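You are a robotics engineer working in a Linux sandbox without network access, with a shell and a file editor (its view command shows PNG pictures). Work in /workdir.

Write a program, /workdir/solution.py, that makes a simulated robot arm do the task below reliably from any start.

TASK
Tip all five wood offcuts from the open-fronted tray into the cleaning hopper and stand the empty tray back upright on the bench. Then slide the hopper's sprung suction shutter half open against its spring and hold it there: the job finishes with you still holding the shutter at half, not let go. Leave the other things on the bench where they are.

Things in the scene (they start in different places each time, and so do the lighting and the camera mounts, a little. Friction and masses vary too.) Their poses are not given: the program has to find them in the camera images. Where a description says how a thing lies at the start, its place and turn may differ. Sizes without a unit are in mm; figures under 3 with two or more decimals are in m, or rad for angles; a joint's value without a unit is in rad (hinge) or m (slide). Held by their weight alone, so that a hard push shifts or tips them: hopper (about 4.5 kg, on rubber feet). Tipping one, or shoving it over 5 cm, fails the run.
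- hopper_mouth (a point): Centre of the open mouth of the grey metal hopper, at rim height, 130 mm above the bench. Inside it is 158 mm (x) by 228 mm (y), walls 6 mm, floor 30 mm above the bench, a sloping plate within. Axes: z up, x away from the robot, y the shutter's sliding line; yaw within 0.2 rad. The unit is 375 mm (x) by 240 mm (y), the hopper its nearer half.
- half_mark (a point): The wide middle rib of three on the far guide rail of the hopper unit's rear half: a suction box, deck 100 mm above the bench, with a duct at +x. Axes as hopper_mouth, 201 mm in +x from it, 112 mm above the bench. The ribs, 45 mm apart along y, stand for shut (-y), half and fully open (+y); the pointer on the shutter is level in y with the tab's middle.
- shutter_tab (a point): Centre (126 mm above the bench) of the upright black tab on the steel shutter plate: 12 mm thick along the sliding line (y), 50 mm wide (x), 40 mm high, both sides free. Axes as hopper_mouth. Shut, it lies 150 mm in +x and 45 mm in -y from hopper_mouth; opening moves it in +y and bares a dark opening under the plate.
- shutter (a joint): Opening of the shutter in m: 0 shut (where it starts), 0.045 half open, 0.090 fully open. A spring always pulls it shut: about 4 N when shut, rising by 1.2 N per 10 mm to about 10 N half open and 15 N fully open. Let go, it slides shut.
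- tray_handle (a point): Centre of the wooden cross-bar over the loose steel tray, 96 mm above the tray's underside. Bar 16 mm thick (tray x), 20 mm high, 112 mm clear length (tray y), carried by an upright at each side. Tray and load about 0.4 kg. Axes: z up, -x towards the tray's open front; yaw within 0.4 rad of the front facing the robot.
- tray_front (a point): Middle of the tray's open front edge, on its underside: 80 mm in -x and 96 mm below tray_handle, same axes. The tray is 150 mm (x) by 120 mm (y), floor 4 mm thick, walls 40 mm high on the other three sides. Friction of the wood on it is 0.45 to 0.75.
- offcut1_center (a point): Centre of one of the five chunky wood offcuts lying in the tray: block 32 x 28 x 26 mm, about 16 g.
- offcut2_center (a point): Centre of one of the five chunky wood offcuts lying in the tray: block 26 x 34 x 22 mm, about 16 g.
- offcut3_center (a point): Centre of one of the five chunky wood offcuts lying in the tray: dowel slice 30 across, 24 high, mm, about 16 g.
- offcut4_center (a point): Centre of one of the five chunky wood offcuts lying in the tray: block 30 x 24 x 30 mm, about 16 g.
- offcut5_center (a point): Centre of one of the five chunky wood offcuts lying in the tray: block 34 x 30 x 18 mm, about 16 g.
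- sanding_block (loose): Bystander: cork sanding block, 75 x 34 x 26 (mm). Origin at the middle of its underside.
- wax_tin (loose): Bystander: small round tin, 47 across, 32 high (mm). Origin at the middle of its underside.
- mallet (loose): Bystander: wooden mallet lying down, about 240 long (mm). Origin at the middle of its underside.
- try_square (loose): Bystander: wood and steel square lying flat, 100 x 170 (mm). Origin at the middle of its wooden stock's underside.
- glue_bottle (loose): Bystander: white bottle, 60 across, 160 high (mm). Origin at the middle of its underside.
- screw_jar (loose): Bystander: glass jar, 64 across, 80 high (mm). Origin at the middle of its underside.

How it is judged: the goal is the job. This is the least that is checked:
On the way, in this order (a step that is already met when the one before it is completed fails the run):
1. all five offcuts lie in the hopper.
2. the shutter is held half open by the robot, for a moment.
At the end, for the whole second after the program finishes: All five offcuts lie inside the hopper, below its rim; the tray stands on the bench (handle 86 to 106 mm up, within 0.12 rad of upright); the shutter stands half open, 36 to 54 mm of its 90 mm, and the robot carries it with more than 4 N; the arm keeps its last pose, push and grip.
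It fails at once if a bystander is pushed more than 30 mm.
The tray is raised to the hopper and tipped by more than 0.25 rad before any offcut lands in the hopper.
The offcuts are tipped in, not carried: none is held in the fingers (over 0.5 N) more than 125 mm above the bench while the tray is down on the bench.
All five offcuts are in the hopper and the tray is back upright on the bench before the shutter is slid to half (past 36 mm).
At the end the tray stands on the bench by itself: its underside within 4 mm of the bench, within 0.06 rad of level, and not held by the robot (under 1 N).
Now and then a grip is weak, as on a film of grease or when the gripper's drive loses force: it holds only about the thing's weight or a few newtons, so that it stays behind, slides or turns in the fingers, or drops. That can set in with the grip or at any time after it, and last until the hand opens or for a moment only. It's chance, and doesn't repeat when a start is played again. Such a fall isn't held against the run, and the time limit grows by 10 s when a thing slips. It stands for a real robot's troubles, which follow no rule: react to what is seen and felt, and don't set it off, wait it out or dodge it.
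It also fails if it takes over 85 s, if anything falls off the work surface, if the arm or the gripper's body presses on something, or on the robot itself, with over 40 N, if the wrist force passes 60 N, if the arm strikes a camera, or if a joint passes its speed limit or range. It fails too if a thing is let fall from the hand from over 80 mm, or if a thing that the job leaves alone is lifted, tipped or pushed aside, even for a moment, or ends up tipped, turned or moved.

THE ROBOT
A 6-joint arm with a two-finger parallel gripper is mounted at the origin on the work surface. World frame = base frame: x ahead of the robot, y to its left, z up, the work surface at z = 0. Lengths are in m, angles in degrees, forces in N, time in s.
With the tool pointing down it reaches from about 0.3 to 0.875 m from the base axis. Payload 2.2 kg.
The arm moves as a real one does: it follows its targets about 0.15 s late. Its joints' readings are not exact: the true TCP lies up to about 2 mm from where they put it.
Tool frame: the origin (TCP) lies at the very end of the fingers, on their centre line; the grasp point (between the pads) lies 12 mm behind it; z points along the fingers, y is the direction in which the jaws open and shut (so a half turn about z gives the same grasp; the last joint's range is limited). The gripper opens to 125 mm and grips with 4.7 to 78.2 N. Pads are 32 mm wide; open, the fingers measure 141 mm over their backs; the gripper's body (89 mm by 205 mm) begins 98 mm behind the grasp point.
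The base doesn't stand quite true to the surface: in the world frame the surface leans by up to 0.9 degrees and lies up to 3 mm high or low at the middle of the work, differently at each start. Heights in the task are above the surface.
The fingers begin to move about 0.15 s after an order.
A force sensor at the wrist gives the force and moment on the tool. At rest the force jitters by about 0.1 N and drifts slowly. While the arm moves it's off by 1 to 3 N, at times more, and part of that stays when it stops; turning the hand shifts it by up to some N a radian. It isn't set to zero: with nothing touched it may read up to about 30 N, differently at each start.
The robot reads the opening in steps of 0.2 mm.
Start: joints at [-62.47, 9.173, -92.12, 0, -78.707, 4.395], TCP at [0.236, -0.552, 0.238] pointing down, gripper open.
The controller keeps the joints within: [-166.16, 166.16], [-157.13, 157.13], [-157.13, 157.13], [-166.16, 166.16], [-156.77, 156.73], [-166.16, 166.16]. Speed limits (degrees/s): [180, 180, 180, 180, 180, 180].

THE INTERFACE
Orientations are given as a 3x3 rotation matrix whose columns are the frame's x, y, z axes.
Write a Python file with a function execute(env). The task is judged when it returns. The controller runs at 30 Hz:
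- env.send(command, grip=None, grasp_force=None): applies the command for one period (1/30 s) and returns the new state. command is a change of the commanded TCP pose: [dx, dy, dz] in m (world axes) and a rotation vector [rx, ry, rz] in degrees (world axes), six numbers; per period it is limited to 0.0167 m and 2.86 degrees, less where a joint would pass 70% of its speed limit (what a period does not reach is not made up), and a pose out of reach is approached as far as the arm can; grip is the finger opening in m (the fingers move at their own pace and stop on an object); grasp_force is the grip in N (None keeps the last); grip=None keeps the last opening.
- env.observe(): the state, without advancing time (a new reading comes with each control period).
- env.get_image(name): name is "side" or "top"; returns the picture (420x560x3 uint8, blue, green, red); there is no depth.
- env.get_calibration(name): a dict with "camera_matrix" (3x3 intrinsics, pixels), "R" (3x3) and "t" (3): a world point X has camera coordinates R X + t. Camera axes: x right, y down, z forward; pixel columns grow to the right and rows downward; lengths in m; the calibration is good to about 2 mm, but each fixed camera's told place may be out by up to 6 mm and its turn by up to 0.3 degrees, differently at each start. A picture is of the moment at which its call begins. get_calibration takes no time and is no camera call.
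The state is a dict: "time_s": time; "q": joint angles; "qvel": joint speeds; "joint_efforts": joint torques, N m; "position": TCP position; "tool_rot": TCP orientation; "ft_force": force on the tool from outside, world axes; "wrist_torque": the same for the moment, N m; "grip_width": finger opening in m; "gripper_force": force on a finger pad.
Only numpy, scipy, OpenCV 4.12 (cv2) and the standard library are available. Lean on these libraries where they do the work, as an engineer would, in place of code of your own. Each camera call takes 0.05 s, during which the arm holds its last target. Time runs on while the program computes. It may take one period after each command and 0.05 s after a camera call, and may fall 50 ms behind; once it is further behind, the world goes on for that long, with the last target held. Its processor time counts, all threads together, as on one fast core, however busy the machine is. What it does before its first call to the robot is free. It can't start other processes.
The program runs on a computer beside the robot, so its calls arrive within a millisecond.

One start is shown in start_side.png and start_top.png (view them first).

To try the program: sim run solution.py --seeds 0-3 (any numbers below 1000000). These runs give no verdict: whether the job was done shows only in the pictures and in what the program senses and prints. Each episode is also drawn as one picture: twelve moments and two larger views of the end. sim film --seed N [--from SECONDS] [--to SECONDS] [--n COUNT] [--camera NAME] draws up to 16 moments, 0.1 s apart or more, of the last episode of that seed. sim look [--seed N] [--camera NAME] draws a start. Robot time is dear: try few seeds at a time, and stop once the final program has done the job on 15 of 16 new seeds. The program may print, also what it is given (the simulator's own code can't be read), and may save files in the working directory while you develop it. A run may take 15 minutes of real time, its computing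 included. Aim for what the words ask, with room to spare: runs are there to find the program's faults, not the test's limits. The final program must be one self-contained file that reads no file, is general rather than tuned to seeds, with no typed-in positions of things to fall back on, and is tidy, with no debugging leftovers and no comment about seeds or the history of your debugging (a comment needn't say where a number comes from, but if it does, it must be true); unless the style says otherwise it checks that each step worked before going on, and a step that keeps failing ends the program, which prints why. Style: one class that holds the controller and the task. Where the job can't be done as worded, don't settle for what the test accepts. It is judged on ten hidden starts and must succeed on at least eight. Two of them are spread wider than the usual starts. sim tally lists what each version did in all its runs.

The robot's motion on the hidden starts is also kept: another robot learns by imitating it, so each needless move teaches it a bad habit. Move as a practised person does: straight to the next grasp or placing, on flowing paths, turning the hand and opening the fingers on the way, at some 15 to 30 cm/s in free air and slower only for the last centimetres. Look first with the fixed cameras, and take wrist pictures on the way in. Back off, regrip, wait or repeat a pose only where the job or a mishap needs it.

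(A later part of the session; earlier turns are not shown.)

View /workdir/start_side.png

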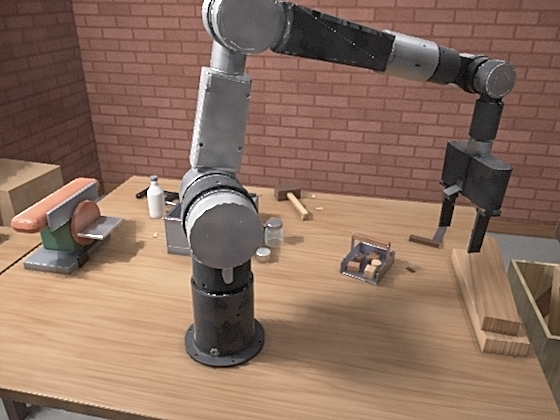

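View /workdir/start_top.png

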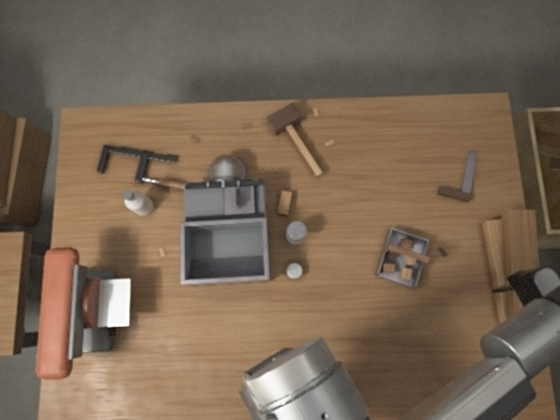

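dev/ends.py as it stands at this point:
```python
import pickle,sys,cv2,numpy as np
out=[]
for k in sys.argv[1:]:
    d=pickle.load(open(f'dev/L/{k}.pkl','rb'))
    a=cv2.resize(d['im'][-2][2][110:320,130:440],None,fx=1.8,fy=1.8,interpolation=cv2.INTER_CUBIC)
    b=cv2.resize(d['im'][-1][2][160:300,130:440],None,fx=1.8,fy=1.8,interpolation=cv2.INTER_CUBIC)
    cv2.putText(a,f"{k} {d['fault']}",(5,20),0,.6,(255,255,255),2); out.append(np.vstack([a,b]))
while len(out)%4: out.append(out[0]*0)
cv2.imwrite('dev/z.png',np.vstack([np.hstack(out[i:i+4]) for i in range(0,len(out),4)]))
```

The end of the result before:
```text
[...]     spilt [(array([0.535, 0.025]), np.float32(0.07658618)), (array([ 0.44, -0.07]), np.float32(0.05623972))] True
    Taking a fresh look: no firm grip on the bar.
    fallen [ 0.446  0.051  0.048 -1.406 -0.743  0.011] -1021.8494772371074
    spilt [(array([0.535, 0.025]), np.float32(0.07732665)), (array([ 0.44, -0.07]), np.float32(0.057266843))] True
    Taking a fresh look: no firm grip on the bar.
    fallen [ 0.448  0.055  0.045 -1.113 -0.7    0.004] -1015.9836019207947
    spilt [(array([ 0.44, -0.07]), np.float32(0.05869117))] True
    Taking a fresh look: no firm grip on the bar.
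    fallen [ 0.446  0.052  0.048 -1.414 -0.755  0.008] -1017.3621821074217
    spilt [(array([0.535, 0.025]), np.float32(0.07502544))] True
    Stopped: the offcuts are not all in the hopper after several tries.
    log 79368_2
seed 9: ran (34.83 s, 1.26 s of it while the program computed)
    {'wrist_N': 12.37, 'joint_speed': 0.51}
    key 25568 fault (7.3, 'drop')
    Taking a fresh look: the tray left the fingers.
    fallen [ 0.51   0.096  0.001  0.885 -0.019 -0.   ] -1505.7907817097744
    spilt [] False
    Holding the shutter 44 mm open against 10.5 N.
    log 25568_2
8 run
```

```bash
cd /workdir; cat > dev/seq.py <<'E'
import pickle,sys,cv2,numpy as np
rows=[]
for k in sys.argv[1:]:
    d=pickle.load(open(f'dev/L/{k}.pkl','rb')); ims=[i for i in d['im'][1:] if i[1]=='top']; ims=ims[:3]+ims[-1:] if len(ims)>4 else ims
    r=[]
    for t,n,im,_ in ims:
        a=cv2.resize(im[120:310,130:440],None,fx=1.75,fy=1.75,interpolation=cv2.INTER_CUBIC); cv2.putText(a,f"{k} {t:.1f}",(5,20),0,.6,(255,255,255),2); r.append(a)
    while len(r)<4: r.append(r[0]*0)
    rows.append(np.hstack(r))
cv2.imwrite('dev/z.png',np.vstack(rows))
E
cat > dev/tr.py <<'E'
import pickle,sys,numpy as np
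np.set_printoptions(linewidth=220,suppress=True)
d=pickle.load(open(f'dev/L/{sys.argv[1]}.pkl','rb'));a,b,n=map(float,sys.argv[2:5])
for l in [l for l in d['log'] if a<=l['time_s']<=b][::int(n)]:
    print('%5.2f'%l['time_s'],(l['position']*1e3).round(0),l['tool_rot'][:,2].round(2),(l['cmd'][:3]*30e3).round(0),l['ft_force'].round(1),'%.1f %.1f'%(l['grip_width']*1e3,l['gripper_force']))
E
python3 dev/seq.py 91110_2 57392_2 46709_2 99990_2 79368_2; python3 dev/tr.py 57392_2 13 16 3; sim film --seed 4 --from 22 --to 30.3 --n 12 --camera top; ls dev/L | grep 88806
```

View /workdir/dev/z.png

```text
13.02 [ 367. -332.  213.] [ 0.12  0.55 -0.83] [ 71. 136. -39.] [ -1.7 -14.1  -2.2] 60.1 0.0
13.12 [ 377. -315.  209.] [ 0.09  0.59 -0.8 ] [ 29.  94. -73.] [  0.5 -12.4  -4. ] 60.1 0.0
13.22 [ 383. -302.  204.] [ 0.07  0.61 -0.79] [   8.   84. -109.] [ -0.8 -13.6  -4.3] 60.1 0.0
13.32 [ 386. -292.  199.] [ 0.06  0.62 -0.78] [   8.   96. -127.] [ -0.3 -13.6  -2.3] 60.1 0.0
13.42 [ 387. -282.  187.] [ 0.05  0.63 -0.78] [   8.   96. -127.] [ -0.4 -14.7  -2.2] 60.1 0.0
13.52 [ 388. -272.  175.] [ 0.05  0.63 -0.78] [   8.   90. -119.] [ -0.8 -14.9  -2.2] 60.1 0.0
13.62 [ 389. -264.  164.] [ 0.05  0.63 -0.78] [  6.  65. -86.] [ -1.7 -12.6  -2.3] 60.1 0.0
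13.72 [ 389. -254.  152.] [ 0.05  0.63 -0.78] [  3.  32. -42.] [ -1.3 -14.4  -4.3] 60.1 0.0
13.82 [ 390. -248.  145.] [ 0.05  0.63 -0.78] [ 1.  7. -9.] [ -0.3 -13.9  -3.5] 60.1 0.0
13.92 [ 390. -246.  142.] [ 0.05  0.63 -0.78] [0. 0. 0.] [ -0.5 -14.1  -2.8] 60.1 0.0
14.02 [ 391. -246.  141.] [ 0.05  0.63 -0.78] [0. 0. 0.] [ -0.3 -14.3  -2.6] 60.1 0.0
14.12 [ 391. -246.  141.] [ 0.05  0.63 -0.78] [0. 0. 0.] [ -0.5 -14.3  -2.4] 54.0 0.0
14.22 [ 392. -242.  146.] [ 0.05  0.64 -0.77] [0. 0. 0.] [  1.1 -10.1  21.5] 30.1 8.8
14.32 [ 393. -241.  150.] [ 0.05  0.64 -0.77] [0. 0. 1.] [  3.  -13.4  27.4] 15.2 50.0
14.42 [ 393. -241.  150.] [ 0.05  0.64 -0.76] [-2.  2. -1.] [  0.3 -14.   13.6] 15.2 50.0
picture: /workdir/pics/part_0_4.png
88806_0.pkl
88806_1.pkl
```

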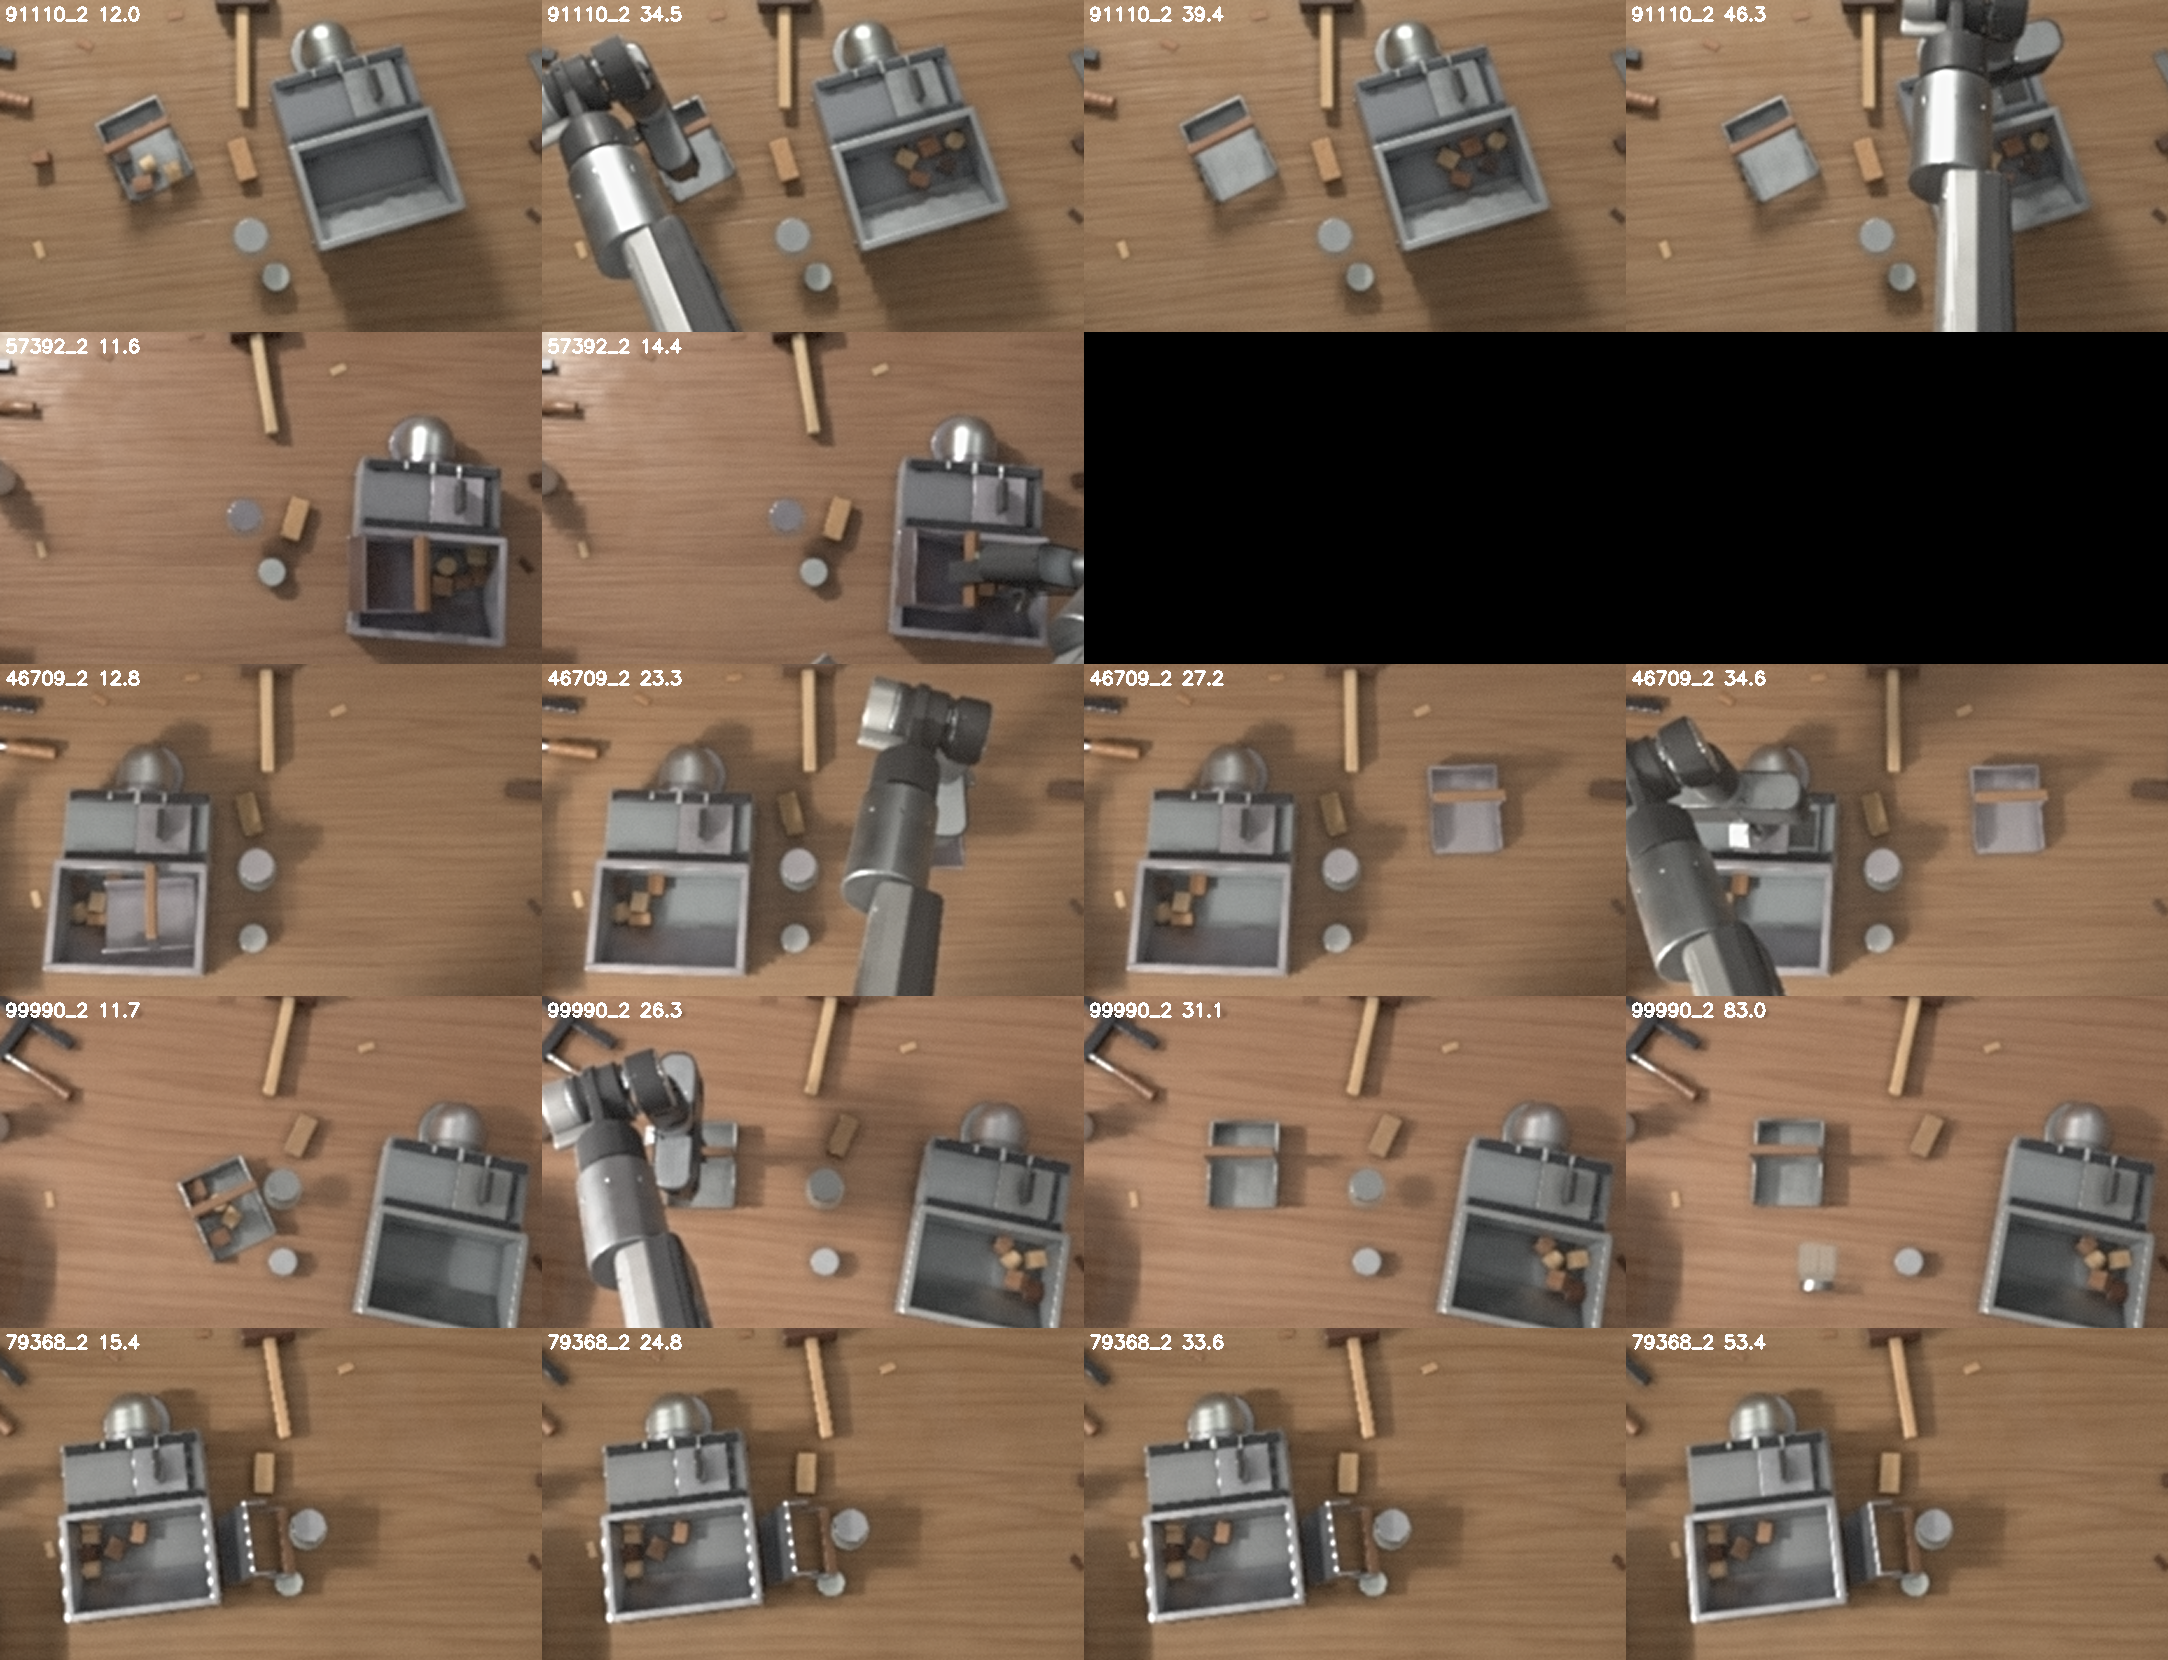

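View /workdir/pics/part_0_4.png

```bash
cd /workdir; python3 dev/tr.py 99990_0 3 21 4 | head -0; python3 dev/tr.py 96868_0 0 24 5; python3 dev/tr.py 82890_2 3 7 3
```

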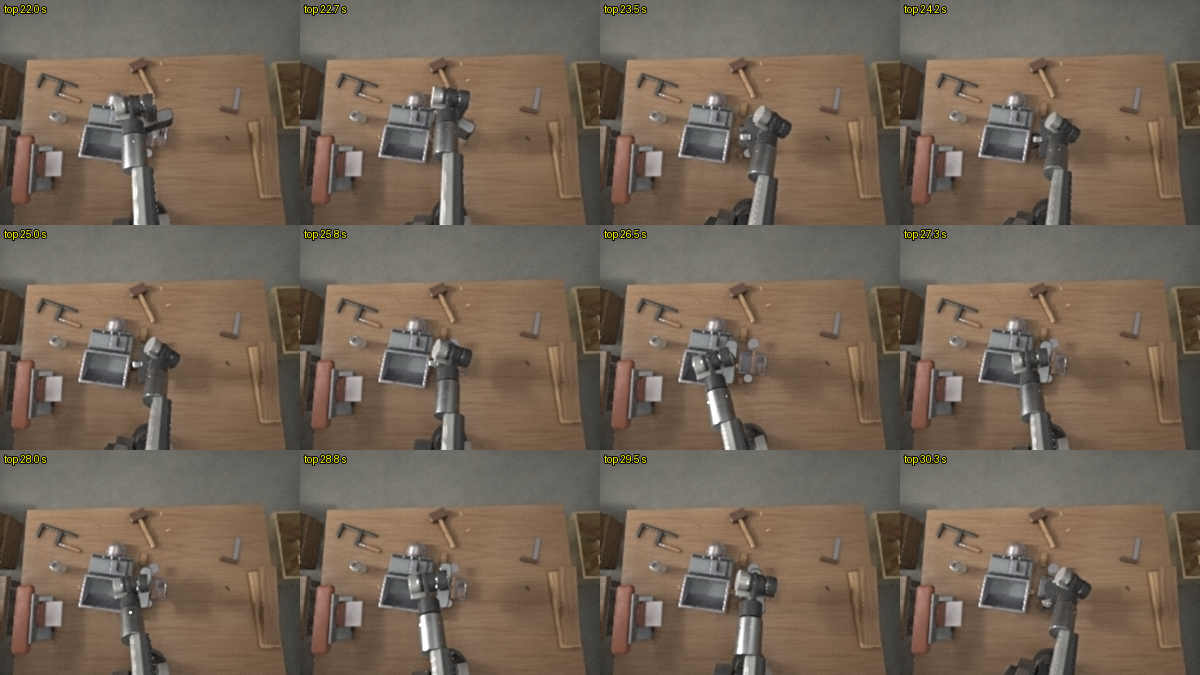

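```text
 0.19 [ 237. -551.  238.] [ 0.  0. -1.] [0. 1. 0.] [-1.7 16.7  4.6] 125.1 0.0
 0.36 [ 237. -551.  239.] [ 0. -0. -1.] [22. 94.  0.] [-1.9 15.9  4.3] 119.0 0.0
 0.53 [ 239. -539.  239.] [ 0. -0. -1.] [ 55. 232.   0.] [-1.8 16.3  4.4] 77.0 0.0
 0.69 [ 247. -506.  239.] [ 0. -0. -1.] [ 63. 263.   0.] [-1.7 16.   4.1] 60.5 0.0
 0.86 [ 258. -463.  240.] [ 0. -0. -1.] [ 63. 263.   0.] [-0.6 15.9  4.9] 60.1 0.0
 1.02 [ 269. -420.  241.] [ 0. -0. -1.] [ 63. 263.   0.] [-0.9 16.   6.1] 60.1 0.0
 1.19 [ 280. -376.  241.] [ 0. -0. -1.] [ 63. 263.   0.] [-2.1 16.6  5. ] 60.1 0.0
 1.36 [ 290. -333.  241.] [ 0.01 -0.   -1.  ] [ 63. 263.   0.] [-2.5 17.9  4.4] 60.1 0.0
 1.52 [ 301. -289.  241.] [ 0.01 -0.   -1.  ] [ 63. 263.   0.] [-1.5 16.2  5.6] 60.1 0.0
 1.69 [ 311. -245.  241.] [ 0.01 -0.   -1.  ] [ 63. 263.   0.] [-0.4 15.7  5. ] 60.1 0.0
 1.86 [ 322. -201.  241.] [ 0.01 -0.   -1.  ] [ 63. 263.   0.] [-2.4 16.   4.9] 60.1 0.0
 2.02 [ 332. -157.  241.] [ 0.01 -0.   -1.  ] [ 63. 263.   0.] [ 0.1 15.9  3. ] 60.1 0.0
 2.19 [ 343. -113.  241.] [ 0.01 -0.   -1.  ] [ 63. 263.   0.] [-2.9 17.1  4.4] 60.1 0.0
 2.36 [353. -69. 241.] [ 0.01  0.   -1.  ] [ 63. 263.   0.] [-1.8 17.   3.6] 60.1 0.0
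 2.52 [361. -26. 240.] [ 0.  0. -1.] [ 63. 263.   0.] [-2.7 17.3  5.1] 60.1 0.0
 2.69 [372.  18. 240.] [ 0.  0. -1.] [ 63. 263.   0.] [-0.3 16.3  5.3] 60.1 0.0
 2.86 [382.  62. 240.] [ 0.  0. -1.] [ 63. 263.   0.] [-0.9 16.6  5.2] 60.1 0.0
 3.02 [392. 105. 240.] [ 0.  0. -1.] [ 63. 263.   0.] [-2.8 17.7  4.9] 60.1 0.0
 3.19 [403. 149. 240.] [ 0.  0. -1.] [ 63. 263.   0.] [-1.8 16.7  5.4] 60.1 0.0
 3.36 [413. 192. 240.] [ 0.  0. -1.] [ 63. 263.   0.] [-2.3 17.6  3.9] 60.1 0.0
 3.52 [423. 236. 240.] [ 0.  0. -1.] [ 63. 263. -29.] [-2.7 19.4  4.5] 60.1 0.0
 3.69 [434. 280. 236.] [ 0.  0. -1.] [  63.  263. -116.] [-2.3 17.   3.8] 60.1 0.0
 3.86 [445. 324. 220.] [ 0.  0. -1.] [  52.  218. -160.] [-2.7 17.5  3.7] 60.1 0.0
 4.03 [453. 361. 195.] [-0.  0. -1.] [  18.   75. -160.] [-2.3 17.1  4.4] 60.1 0.0
 4.19 [457. 380. 168.] [-0.  0. -1.] [   0.    0. -160.] [-1.9 18.5  3.6] 60.1 0.0
 4.36 [460. 384. 142.] [ 0.  0. -1.] [   0.    0. -160.] [-2.3 17.9  4.7] 60.1 0.0
 4.53 [460. 384. 114.] [ 0.  0. -1.] [   0.    0. -125.] [-2.  17.1  4.9] 60.1 0.0
 4.69 [459. 383.  92.] [-0. -0. -1.] [  0.   0. -38.] [-1.8 17.   4.1] 60.1 0.0
 4.86 [460. 383.  82.] [-0. -0. -1.] [0. 0. 0.] [-2.  17.7  4.1] 60.1 0.0
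 5.03 [460. 384.  82.] [ 0.  0. -1.] [0. 0. 0.] [-1.5 17.3  4.9] 58.9 0.0
 5.19 [460. 383.  81.] [-0. -0. -1.] [0. 0. 0.] [-2.3 16.5  5.4] 21.1 0.3
 5.36 [460. 384.  81.] [ 0.  0. -1.] [ 0.  0. 43.] [-1.3 17.5  5.2] 15.8 50.0
 5.53 [457. 381.  83.] [-0.01 -0.01 -1.  ] [  0.   0. 188.] [-2.4 16.5 -1.4] 15.8 50.0
 5.69 [458. 382. 110.] [-0. -0. -1.] [  0.   0. 270.] [-1.3 17.8 -0.5] 15.8 50.0
 5.86 [459. 383. 153.] [-0. -0. -1.] [ -0.  -0. 270.] [-1.7 18.1  0.6] 15.8 50.0
 6.03 [460. 384. 198.] [ 0.  0. -1.] [ -2. -51. 199.] [-1.7 17.9  2.5] 15.8 50.0
 6.19 [459. 379. 234.] [ 0.  0. -1.] [  -8. -159.   52.] [-0.8 18.8  2.8] 15.8 50.0
 6.36 [459. 358. 251.] [ 0.01  0.01 -1.  ] [ -14. -198.    0.] [-1.5 18.2  2.5] 15.8 50.0
 6.53 [456. 325. 252.] [ 0.  0. -1.] [ -18. -199.    0.] [ 0.3 17.  -0.2] 15.8 50.0
 6.69 [454. 292. 253.] [ 0.  0. -1.] [ -21. -201.    0.] [-2.9 16.5  0.2] 15.8 50.0
 6.86 [450. 259. 253.] [ 0.  0. -1.] [ -25. -203.   -0.] [-2.2 16.1 -0.4] 15.8 50.0
 7.03 [447. 225. 253.] [ 0.  0. -1.] [ -28. -206.    0.] [-0.6 14.   0.7] 15.8 50.0
 7.19 [442. 191. 253.] [ 0.01  0.   -1.  ] [ -31. -208.    0.] [-2.3 16.7  2.1] 15.8 50.0
 7.36 [437. 156. 254.] [ 0.01  0.   -1.  ] [ -34. -211.   -0.] [-2.1 14.4  2. ] 15.8 50.0
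 7.53 [432. 121. 254.] [ 0.01  0.   -1.  ] [ -37. -215.    0.] [-1.5 15.1  2.9] 15.8 50.0
 7.69 [426.  85. 254.] [ 0.01  0.   -1.  ] [ -39. -218.    0.] [-1.3 15.7  0.8] 15.8 50.0
 7.86 [420.  49. 254.] [ 0.01  0.   -1.  ] [ -41. -222.    0.] [-1.7 16.6  0.7] 15.8 50.0
 8.03 [413.  12. 254.] [ 0.01  0.   -1.  ] [ -42. -226.    0.] [-0.8 14.7  1.1] 15.8 50.0
 8.19 [406. -26. 254.] [ 0.01  0.   -1.  ] [ -43. -230.    0.] [-0.7 15.4  0.6] 15.8 50.0
 8.36 [399. -64. 254.] [ 0.01 -0.   -1.  ] [ -35. -186.    1.] [-2.2 15.9  0.1] 15.8 50.0
 8.53 [392. -97. 254.] [ 0.01  0.   -1.  ] [-13. -80.  15.] [-1.3 12.9  0.8] 15.8 50.0
 8.69 [ 388. -114.  255.] [ 0.01  0.04 -1.  ] [ -5. -50.  29.] [-0.7 14.1  0.6] 15.8 50.0
 8.86 [ 387. -124.  259.] [ 0.01  0.12 -0.99] [ -6. -59.  26.] [-1.1 13.8  1.1] 15.8 50.0
 9.03 [ 386. -134.  263.] [ 0.02  0.21 -0.98] [ -6. -63.  20.] [-0.4 14.2  0.1] 15.8 50.0
 9.19 [ 385. -145.  266.] [ 0.03  0.31 -0.95] [ -6. -66.  13.] [-1.4 13.5 -0.1] 15.8 50.0
 9.36 [ 384. -156.  268.] [ 0.04  0.41 -0.91] [ -6. -68.   6.] [-1.6 12.3 -0.3] 15.8 50.0
 9.53 [ 383. -168.  269.] [ 0.05  0.5  -0.86] [ -7. -70.  -2.] [-0.4 11.3  0.3] 15.8 50.0
 9.69 [ 383. -180.  269.] [ 0.06  0.59 -0.81] [ -7. -71.  -9.] [-1.1 11.9 -0.2] 15.8 50.0
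 9.86 [ 382. -192.  267.] [ 0.06  0.67 -0.74] [ -6. -66. -15.] [-1.1 11.7 -0. ] 15.8 50.0
10.03 [ 381. -203.  263.] [ 0.07  0.74 -0.67] [ -3. -31. -10.] [-1.6 11.6 -1.8] 15.8 50.0
10.19 [ 380. -210.  261.] [ 0.07  0.77 -0.63] [-0. -2. -1.] [-1.1 11.2 -2.6] 15.8 50.0
10.36 [ 380. -210.  262.] [ 0.07  0.79 -0.61] [0. 0. 0.] [-1.1 11.5 -1.6] 15.8 50.0
10.53 [ 380. -210.  263.] [ 0.07  0.79 -0.61] [0. 0. 0.] [-1.2 11.6 -1.6] 15.8 50.0
10.69 [ 379. -210.  263.] [ 0.07  0.79 -0.61] [0. 0. 0.] [-0.8 11.6 -1.8] 15.8 50.0
10.86 [ 379. -210.  263.] [ 0.07  0.79 -0.61] [ 2. 22. 80.] [-0.9 11.6 -2.1] 15.8 50.0
11.03 [ 378. -208.  271.] [ 0.07  0.78 -0.63] [ 9. 98. 50.] [-2.2 11.7 -3.3] 15.8 50.0
11.19 [ 380. -195.  282.] [ 0.07  0.69 -0.72] [ 13. 139. -21.] [ 0.2 10.  -1. ] 15.8 50.0
11.36 [ 382. -172.  283.] [ 0.05  0.55 -0.84] [ 13. 134. -49.] [-0.5 11.5  0.6] 15.8 50.0
11.53 [ 383. -147.  277.] [ 0.03  0.37 -0.93] [ 25. 205. -73.] [-1.8 13.1  1.2] 15.8 50.0
11.69 [ 385. -115.  266.] [ 0.01  0.18 -0.98] [ 47. 265. -51.] [-1.3 11.5  0.9] 15.8 50.0
11.86 [392. -72. 257.] [-0.    0.05 -1.  ] [ 45. 234.  -6.] [-0.2 16.1 -1.3] 15.8 50.0
12.03 [400. -33. 254.] [-0.    0.01 -1.  ] [ 42. 225.   0.] [-1.  14.9  0.5] 15.8 50.0
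12.19 [405.   4. 252.] [-0.01  0.01 -1.  ] [ 40. 221.   0.] [-0.8 15.1  2.1] 15.8 50.0
12.36 [412.  40. 252.] [-0.01  0.01 -1.  ] [ 38. 217.   0.] [-1.5 15.7  1.1] 15.8 50.0
12.53 [419.  76. 252.] [-0.01  0.01 -1.  ] [ 36. 214.   0.] [-0.7 14.5  2.8] 15.8 50.0
12.69 [425. 111. 252.] [-0.01  0.   -1.  ] [ 33. 211.   0.] [-2.  15.1  2.1] 15.8 50.0
12.86 [431. 146. 252.] [-0.01  0.   -1.  ] [ 31. 208.   0.] [-0.1 16.2  2. ] 15.8 50.0
13.03 [436. 180. 252.] [-0.01  0.   -1.  ] [ 27. 205.   0.] [-2.3 14.3  2.5] 15.8 50.0
13.19 [440. 214. 252.] [-0.01  0.   -1.  ] [ 24. 202.   0.] [-2.3 15.1  2.6] 15.8 50.0
13.36 [445. 248. 252.] [-0.01  0.   -1.  ] [ 20. 200.   0.] [-2.4 16.8  2.6] 15.8 50.0
13.53 [448. 281. 251.] [-0.01  0.   -1.  ] [ 17. 199.   0.] [-1.9 15.9  0.8] 15.8 50.0
13.69 [451. 314. 251.] [-0.01  0.   -1.  ] [ 13. 197.  -0.] [-1.4 17.5  2.3] 15.8 50.0
13.86 [454. 347. 251.] [-0.01  0.   -1.  ] [  6. 134. -51.] [-0.4 17.7  2.5] 15.8 50.0
14.03 [455. 372. 244.] [-0.01  0.   -1.  ] [   1.   29. -137.] [-1.2 17.9  2.9] 15.8 50.0
14.19 [458. 382. 226.] [-0.  0. -1.] [   0.    0. -160.] [-1.4 20.   2.2] 15.8 50.0
14.36 [459. 382. 199.] [-0. -0. -1.] [   0.    0. -160.] [-0.2 16.7  1. ] 15.8 50.0
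14.53 [459. 383. 172.] [-0. -0. -1.] [   0.    0. -160.] [-0.9 18.5  0.9] 15.8 50.0
14.69 [460. 383. 145.] [-0. -0. -1.] [   0.    0. -153.] [-1.9 17.8  1.2] 15.8 50.0
14.86 [459. 383. 119.] [-0. -0. -1.] [  0.   0. -94.] [-1.9 17.3  0.5] 15.8 50.0
15.03 [459. 383. 102.] [-0. -0. -1.] [  0.   0. -39.] [-1.2 17.   0.6] 15.8 50.0
15.19 [460. 384.  94.] [ 0.  0. -1.] [  0.   0. -35.] [-2.  17.   1.3] 15.8 50.0
15.36 [460. 384.  88.] [ 0.  0. -1.] [  0.   0. -35.] [-1.7 17.7  2.4] 15.8 50.0
15.53 [460. 384.  81.] [ 0.  0. -1.] [  0.   0. -35.] [-1.6 17.3  1.5] 15.8 50.0
15.74 [461. 384.  81.] [ 0. -0. -1.] [0. 0. 0.] [-3.3 16.3 15.4] 15.8 50.0
15.91 [460. 384.  80.] [ 0. -0. -1.] [0. 0. 9.] [-2.  17.6  4.4] 41.4 0.0
16.07 [459. 383.  82.] [-0. -0. -1.] [  0.   0. 131.] [-1.6 17.2  3.6] 51.8 0.0
16.24 [459. 383. 100.] [-0. -0. -1.] [  0.   0. 249.] [-2.4 16.5  2.5] 50.0 0.0
16.41 [461. 384. 138.] [ 0.  0. -1.] [  6. -65. 206.] [-2.1 17.5  4. ] 50.0 0.0
16.57 [462. 378. 174.] [ 0.01  0.   -1.  ] [  18. -212.   60.] [-1.6 17.8  6.5] 50.0 0.0
16.74 [466. 350. 192.] [ 0.01  0.01 -1.  ] [  23. -269.    0.] [-0.8 17.6  5.2] 50.0 0.0
16.91 [469. 306. 194.] [ 0.01  0.   -1.  ] [  23. -269.    0.] [ 0.6 16.3  7.4] 50.0 0.0
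17.07 [472. 261. 194.] [ 0.01  0.   -1.  ] [  23. -269.    0.] [-3.1 18.7  5.7] 50.0 0.0
17.24 [476. 216. 194.] [ 0.01  0.   -1.  ] [  23. -269.    0.] [-2.7 17.6  7. ] 50.0 0.0
17.41 [481. 171. 195.] [ 0.01  0.   -1.  ] [  23. -269.    0.] [-0.9 16.3  4.8] 50.0 0.0
17.57 [485. 126. 195.] [ 0.01  0.   -1.  ] [  23. -269.    0.] [-1.4 16.5  4.3] 50.0 0.0
17.74 [490.  82. 195.] [ 0.01  0.   -1.  ] [  23. -269.    0.] [-0.9 14.5  4.6] 50.0 0.0
17.91 [494.  36. 195.] [ 0.01  0.   -1.  ] [  23. -269.    0.] [-3.3 14.8  5.7] 50.0 0.0
18.07 [496.  -9. 194.] [ 0.01  0.   -1.  ] [  23. -269.    0.] [-2.  14.1  5.6] 50.0 0.0
18.24 [500. -53. 194.] [ 0.01 -0.   -1.  ] [  23. -269.    0.] [-0.3 15.   4.3] 50.0 0.0
18.41 [503. -98. 194.] [ 0. -0. -1.] [  23. -269.    0.] [ 0.2 17.1  4.8] 50.0 0.0
18.57 [ 507. -143.  194.] [ 0. -0. -1.] [  23. -269.    0.] [-2.  13.5  3.5] 50.0 0.0
18.74 [ 512. -188.  194.] [ 0. -0. -1.] [  23. -269.    0.] [-2.  14.3  5.2] 50.0 0.0
18.91 [ 516. -233.  193.] [ 0. -0. -1.] [  19. -217.    0.] [-1.  12.8  5. ] 50.0 0.0
19.07 [ 519. -271.  193.] [ 0. -0. -1.] [  6. -70. -39.] [-0.5 12.8  5.9] 50.0 0.0
19.24 [ 520. -289.  188.] [ 0. -0. -1.] [   0.   -0. -126.] [-0.9 13.3  6.6] 50.0 0.0
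19.41 [ 521. -292.  170.] [ 0. -0. -1.] [   0.    0. -155.] [-0.5 15.4  5.8] 50.0 0.0
19.57 [ 519. -292.  143.] [-0.  0. -1.] [  0.   0. -90.] [-1.2 13.9  4.1] 50.0 0.0
19.74 [ 518. -292.  126.] [-0.  0. -1.] [  0.   0. -11.] [-1.4 14.2  4.2] 50.0 0.0
19.96 [ 520. -293.  122.] [ 0. -0. -1.] [ 3. 35.  0.] [-0.6 14.4  4.9] 50.0 0.0
20.12 [ 519. -290.  120.] [-0.  0. -1.] [ 3. 35.  0.] [-2.4 13.7  4.1] 50.0 0.0
20.29 [ 520. -284.  120.] [-0.  0. -1.] [ 3. 35.  0.] [-0.8 14.2  4.6] 50.0 0.0
20.46 [ 520. -280.  120.] [ 0. -0. -1.] [ 3. 33.  0.] [-1.   8.6  2.6] 50.0 2.7
20.62 [ 521. -274.  120.] [ 0. -0. -1.] [ 3. 29.  0.] [-1.7  7.6  1.8] 46.9 3.1
20.79 [ 521. -270.  120.] [ 0. -0. -1.] [ 2. 24.  0.] [-1.9  6.8  1.4] 41.0 3.5
20.96 [ 522. -266.  120.] [ 0. -0. -1.] [ 2. 20.  0.] [-1.2  6.3  1.7] 35.1 3.9
21.12 [ 522. -263.  121.] [ 0.   -0.01 -1.  ] [ 2. 16.  0.] [-1.5  5.3  1.2] 29.2 4.3
21.29 [ 522. -261.  121.] [ 0.   -0.01 -1.  ] [ 1. 12.  0.] [-1.1  5.2  0.7] 23.2 4.6
21.46 [ 522. -259.  121.] [ 0.   -0.01 -1.  ] [1. 8. 0.] [-1.6  4.5  0.5] 17.3 4.9
21.62 [ 522. -257.  121.] [ 0.   -0.01 -1.  ] [0. 4. 0.] [-1.6  4.   0.7] 11.8 30.0
21.79 [ 522. -257.  121.] [ 0.   -0.01 -1.  ] [0. 0. 0.] [-1.4  3.8  0.7] 11.8 30.0
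21.96 [ 522. -256.  121.] [ 0.   -0.01 -1.  ] [0. 0. 0.] [-1.2  3.9  0.9] 11.8 30.0
22.12 [ 522. -256.  121.] [ 0.   -0.01 -1.  ] [0. 0. 0.] [-1.3  3.7  0.7] 11.8 30.0
 3.01 [ 570. -319.   82.] [ 0. -0. -1.] [0. 0. 0.] [ -1.6  -0.5 -10.7] 54.0 0.0
 3.11 [ 570. -319.   81.] [ 0. -0. -1.] [0. 0. 0.] [ -1.6  -0.4 -10.6] 30.1 0.0
 3.21 [ 570. -319.   81.] [ 0. -0. -1.] [0. 0. 1.] [ -1.1  -0.8 -10. ] 15.8 50.0
 3.31 [ 570. -319.   81.] [ 0. -0. -1.] [ 0.  0. 43.] [-1.1 -0.8 -9.8] 15.8 50.0
 3.41 [ 569. -318.   81.] [ 0. -0. -1.] [  0.   0. 127.] [  0.1  -0.8 -11.2] 16.7 0.0
 3.51 [ 568. -318.   84.] [-0.  0. -1.] [0. 0. 0.] [-1.2  0.1 -8.6] 21.3 0.0
 3.61 [ 568. -318.   83.] [-0.  0. -1.] [ 0. -0.  9.] [ -2.9  -0.  -11. ] 21.9 0.0
 3.71 [ 569. -318.   83.] [ 0.  0. -1.] [ 1. -1. 52.] [ -1.   -0.2 -13.6] 15.8 50.0
 3.81 [ 568. -318.   83.] [-0.  0. -1.] [ 1. -1. 61.] [ -1.1  -0.3 -15.2] 15.8 50.0
 3.91 [ 567. -317.   86.] [-0.01  0.   -1.  ] [ 0. -0.  9.] [ -2.9   1.1 -14.9] 15.8 50.0
 4.01 [ 570. -318.   93.] [ 0. -0. -1.] [  0.  -0. -34.] [ -0.2   0.  -13.8] 15.8 50.0
 4.11 [ 570. -319.   94.] [ 0. -0. -1.] [  0.   0. -35.] [ -0.9  -0.6 -14.4] 15.8 50.0
 4.21 [ 570. -318.   92.] [ 0.  0. -1.] [  0.   0. -35.] [ -2.3   0.1 -14.2] 15.8 50.0
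 4.31 [ 571. -319.   88.] [ 0. -0. -1.] [  0.   0. -35.] [ -0.9  -0.5 -14.4] 15.8 50.0
 4.41 [ 569. -318.   84.] [-0.  0. -1.] [  0.   0. -35.] [ -2.5  -0.4 -15. ] 15.8 50.0
 4.51 [ 570. -319.   82.] [ 0. -0. -1.] [0. 0. 0.] [-2.4  1.1 -2.8] 15.8 50.0
 4.66 [ 570. -319.   82.] [ 0. -0. -1.] [0. 0. 0.] [ -1.   -0.8 -10.2] 18.9 0.0
 4.76 [ 570. -319.   82.] [ 0. -0. -1.] [ 0.  0. 13.] [ -1.5  -0.2 -10.5] 41.4 0.0
 4.86 [ 569. -318.   83.] [-0. -0. -1.] [  5. -10.  93.] [ -0.9  -0.5 -11.2] 57.5 0.0
 4.96 [ 567. -317.   86.] [-0.  0. -1.] [  0.   0. 163.] [ -2.5  -0.3 -12.7] 59.7 0.0
 5.06 [ 567. -317.   97.] [-0.  0. -1.] [  0.   0. 145.] [ -2.4  -0.5 -12.4] 59.9 0.0
 5.16 [ 570. -319.  115.] [ 0. -0. -1.] [ 0.  0. 59.] [-2.  -1.1 -9.9] 60.1 0.0
 5.26 [ 571. -319.  127.] [ 0. -0. -1.] [0. 0. 1.] [-0.9 -0.3 -8.5] 60.1 0.0
 5.36 [ 570. -319.  130.] [ 0. -0. -1.] [  0.   0. -17.] [ -1.6  -0.2 -10.1] 60.1 0.0
 5.46 [ 569. -318.  130.] [ 0. -0. -1.] [  0.   0. -66.] [ -1.9  -0.1 -11.1] 60.1 0.0
 5.56 [ 571. -319.  128.] [ 0. -0. -1.] [   0.    0. -116.] [-2.2  0.1 -8.7] 60.1 0.0
 5.66 [ 571. -319.  120.] [ 0. -0. -1.] [   0.    0. -133.] [ -1.9  -0.4 -10.5] 60.1 0.0
 5.76 [ 569. -318.  106.] [-0.  0. -1.] [   0.    0. -106.] [ -0.8  -1.2 -10.1] 60.1 0.0
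 5.86 [ 568. -318.   93.] [-0.  0. -1.] [  0.   0. -53.] [ -2.2  -1.7 -11. ] 60.1 0.0
 5.96 [ 568. -318.   85.] [-0.  0. -1.] [ 0.  0. -9.] [ -2.4   0.1 -11.7] 60.1 0.0
 6.06 [ 569. -318.   81.] [-0.  0. -1.] [0. 0. 0.] [ -2.   -0.5 -10.5] 60.1 0.0
 6.16 [ 570. -319.   81.] [ 0. -0. -1.] [0. 0. 0.] [ -1.5  -0.2 -10.4] 60.1 0.0
 6.26 [ 570. -319.   81.] [ 0. -0. -1.] [0. 0. 0.] [ -1.4  -0.7 -10.4] 54.0 0.0
 6.36 [ 570. -319.   81.] [ 0. -0. -1.] [0. 0. 0.] [ -1.7  -0.4 -10.7] 30.1 0.0
 6.46 [ 570. -319.   81.] [ 0. -0. -1.] [0. 0. 1.] [ -1.   -0.8 -11.1] 15.8 50.0
 6.56 [ 570. -319.   81.] [ 0. -0. -1.] [ 0.  0. 43.] [ -1.   -0.7 -10.5] 15.8 50.0
 6.66 [ 569. -318.   81.] [ 0. -0. -1.] [  0.   0. 127.] [ -0.2  -1.6 -13.9] 15.8 50.0
 6.76 [ 565. -316.   85.] [-0.01  0.01 -1.  ] [  0.   0. 215.] [ -2.1   0.7 -18.1] 15.8 50.0
 6.86 [ 566. -317.  102.] [-0.01  0.   -1.  ] [  0.   0. 266.] [ -0.6  -0.2 -16.2] 15.8 50.0
 6.96 [ 569. -318.  127.] [-0.  0. -1.] [  0.   0. 270.] [ -0.4  -0.4 -14.5] 15.8 50.0
Traceback (most recent call last):
  File "/workdir/dev/tr.py", line 5, in <module>
    print('%5.2f'%l['time_s'],(l['position']*1e3).round(0),l['tool_rot'][:,2].round(2),(l['cmd'][:3]*30e3).round(0),l['ft_force'].round(1),'%.1f %.1f'%(l['grip_width']*1e3,l['gripper_force']))
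    ~~~~~^^^^^^^^^^^^^^^^^^^^^^^^^^^^^^^^^^^^^^^^^^^^^^^^^^^^^^^^^^^^^^^^^^^^^^^^^^^^^^^^^^^^^^^^^^^^^^^^^^^^^^^^^^^^^^^^^^^^^^^^^^^^^^^^^^^^^^^^^^^^^^^^^^^^^^^^^^^^^^^^^^^^^^^^^^^^^^^^^^^^^^^
BrokenPipeError: [Errno 32] Broken pipe
```

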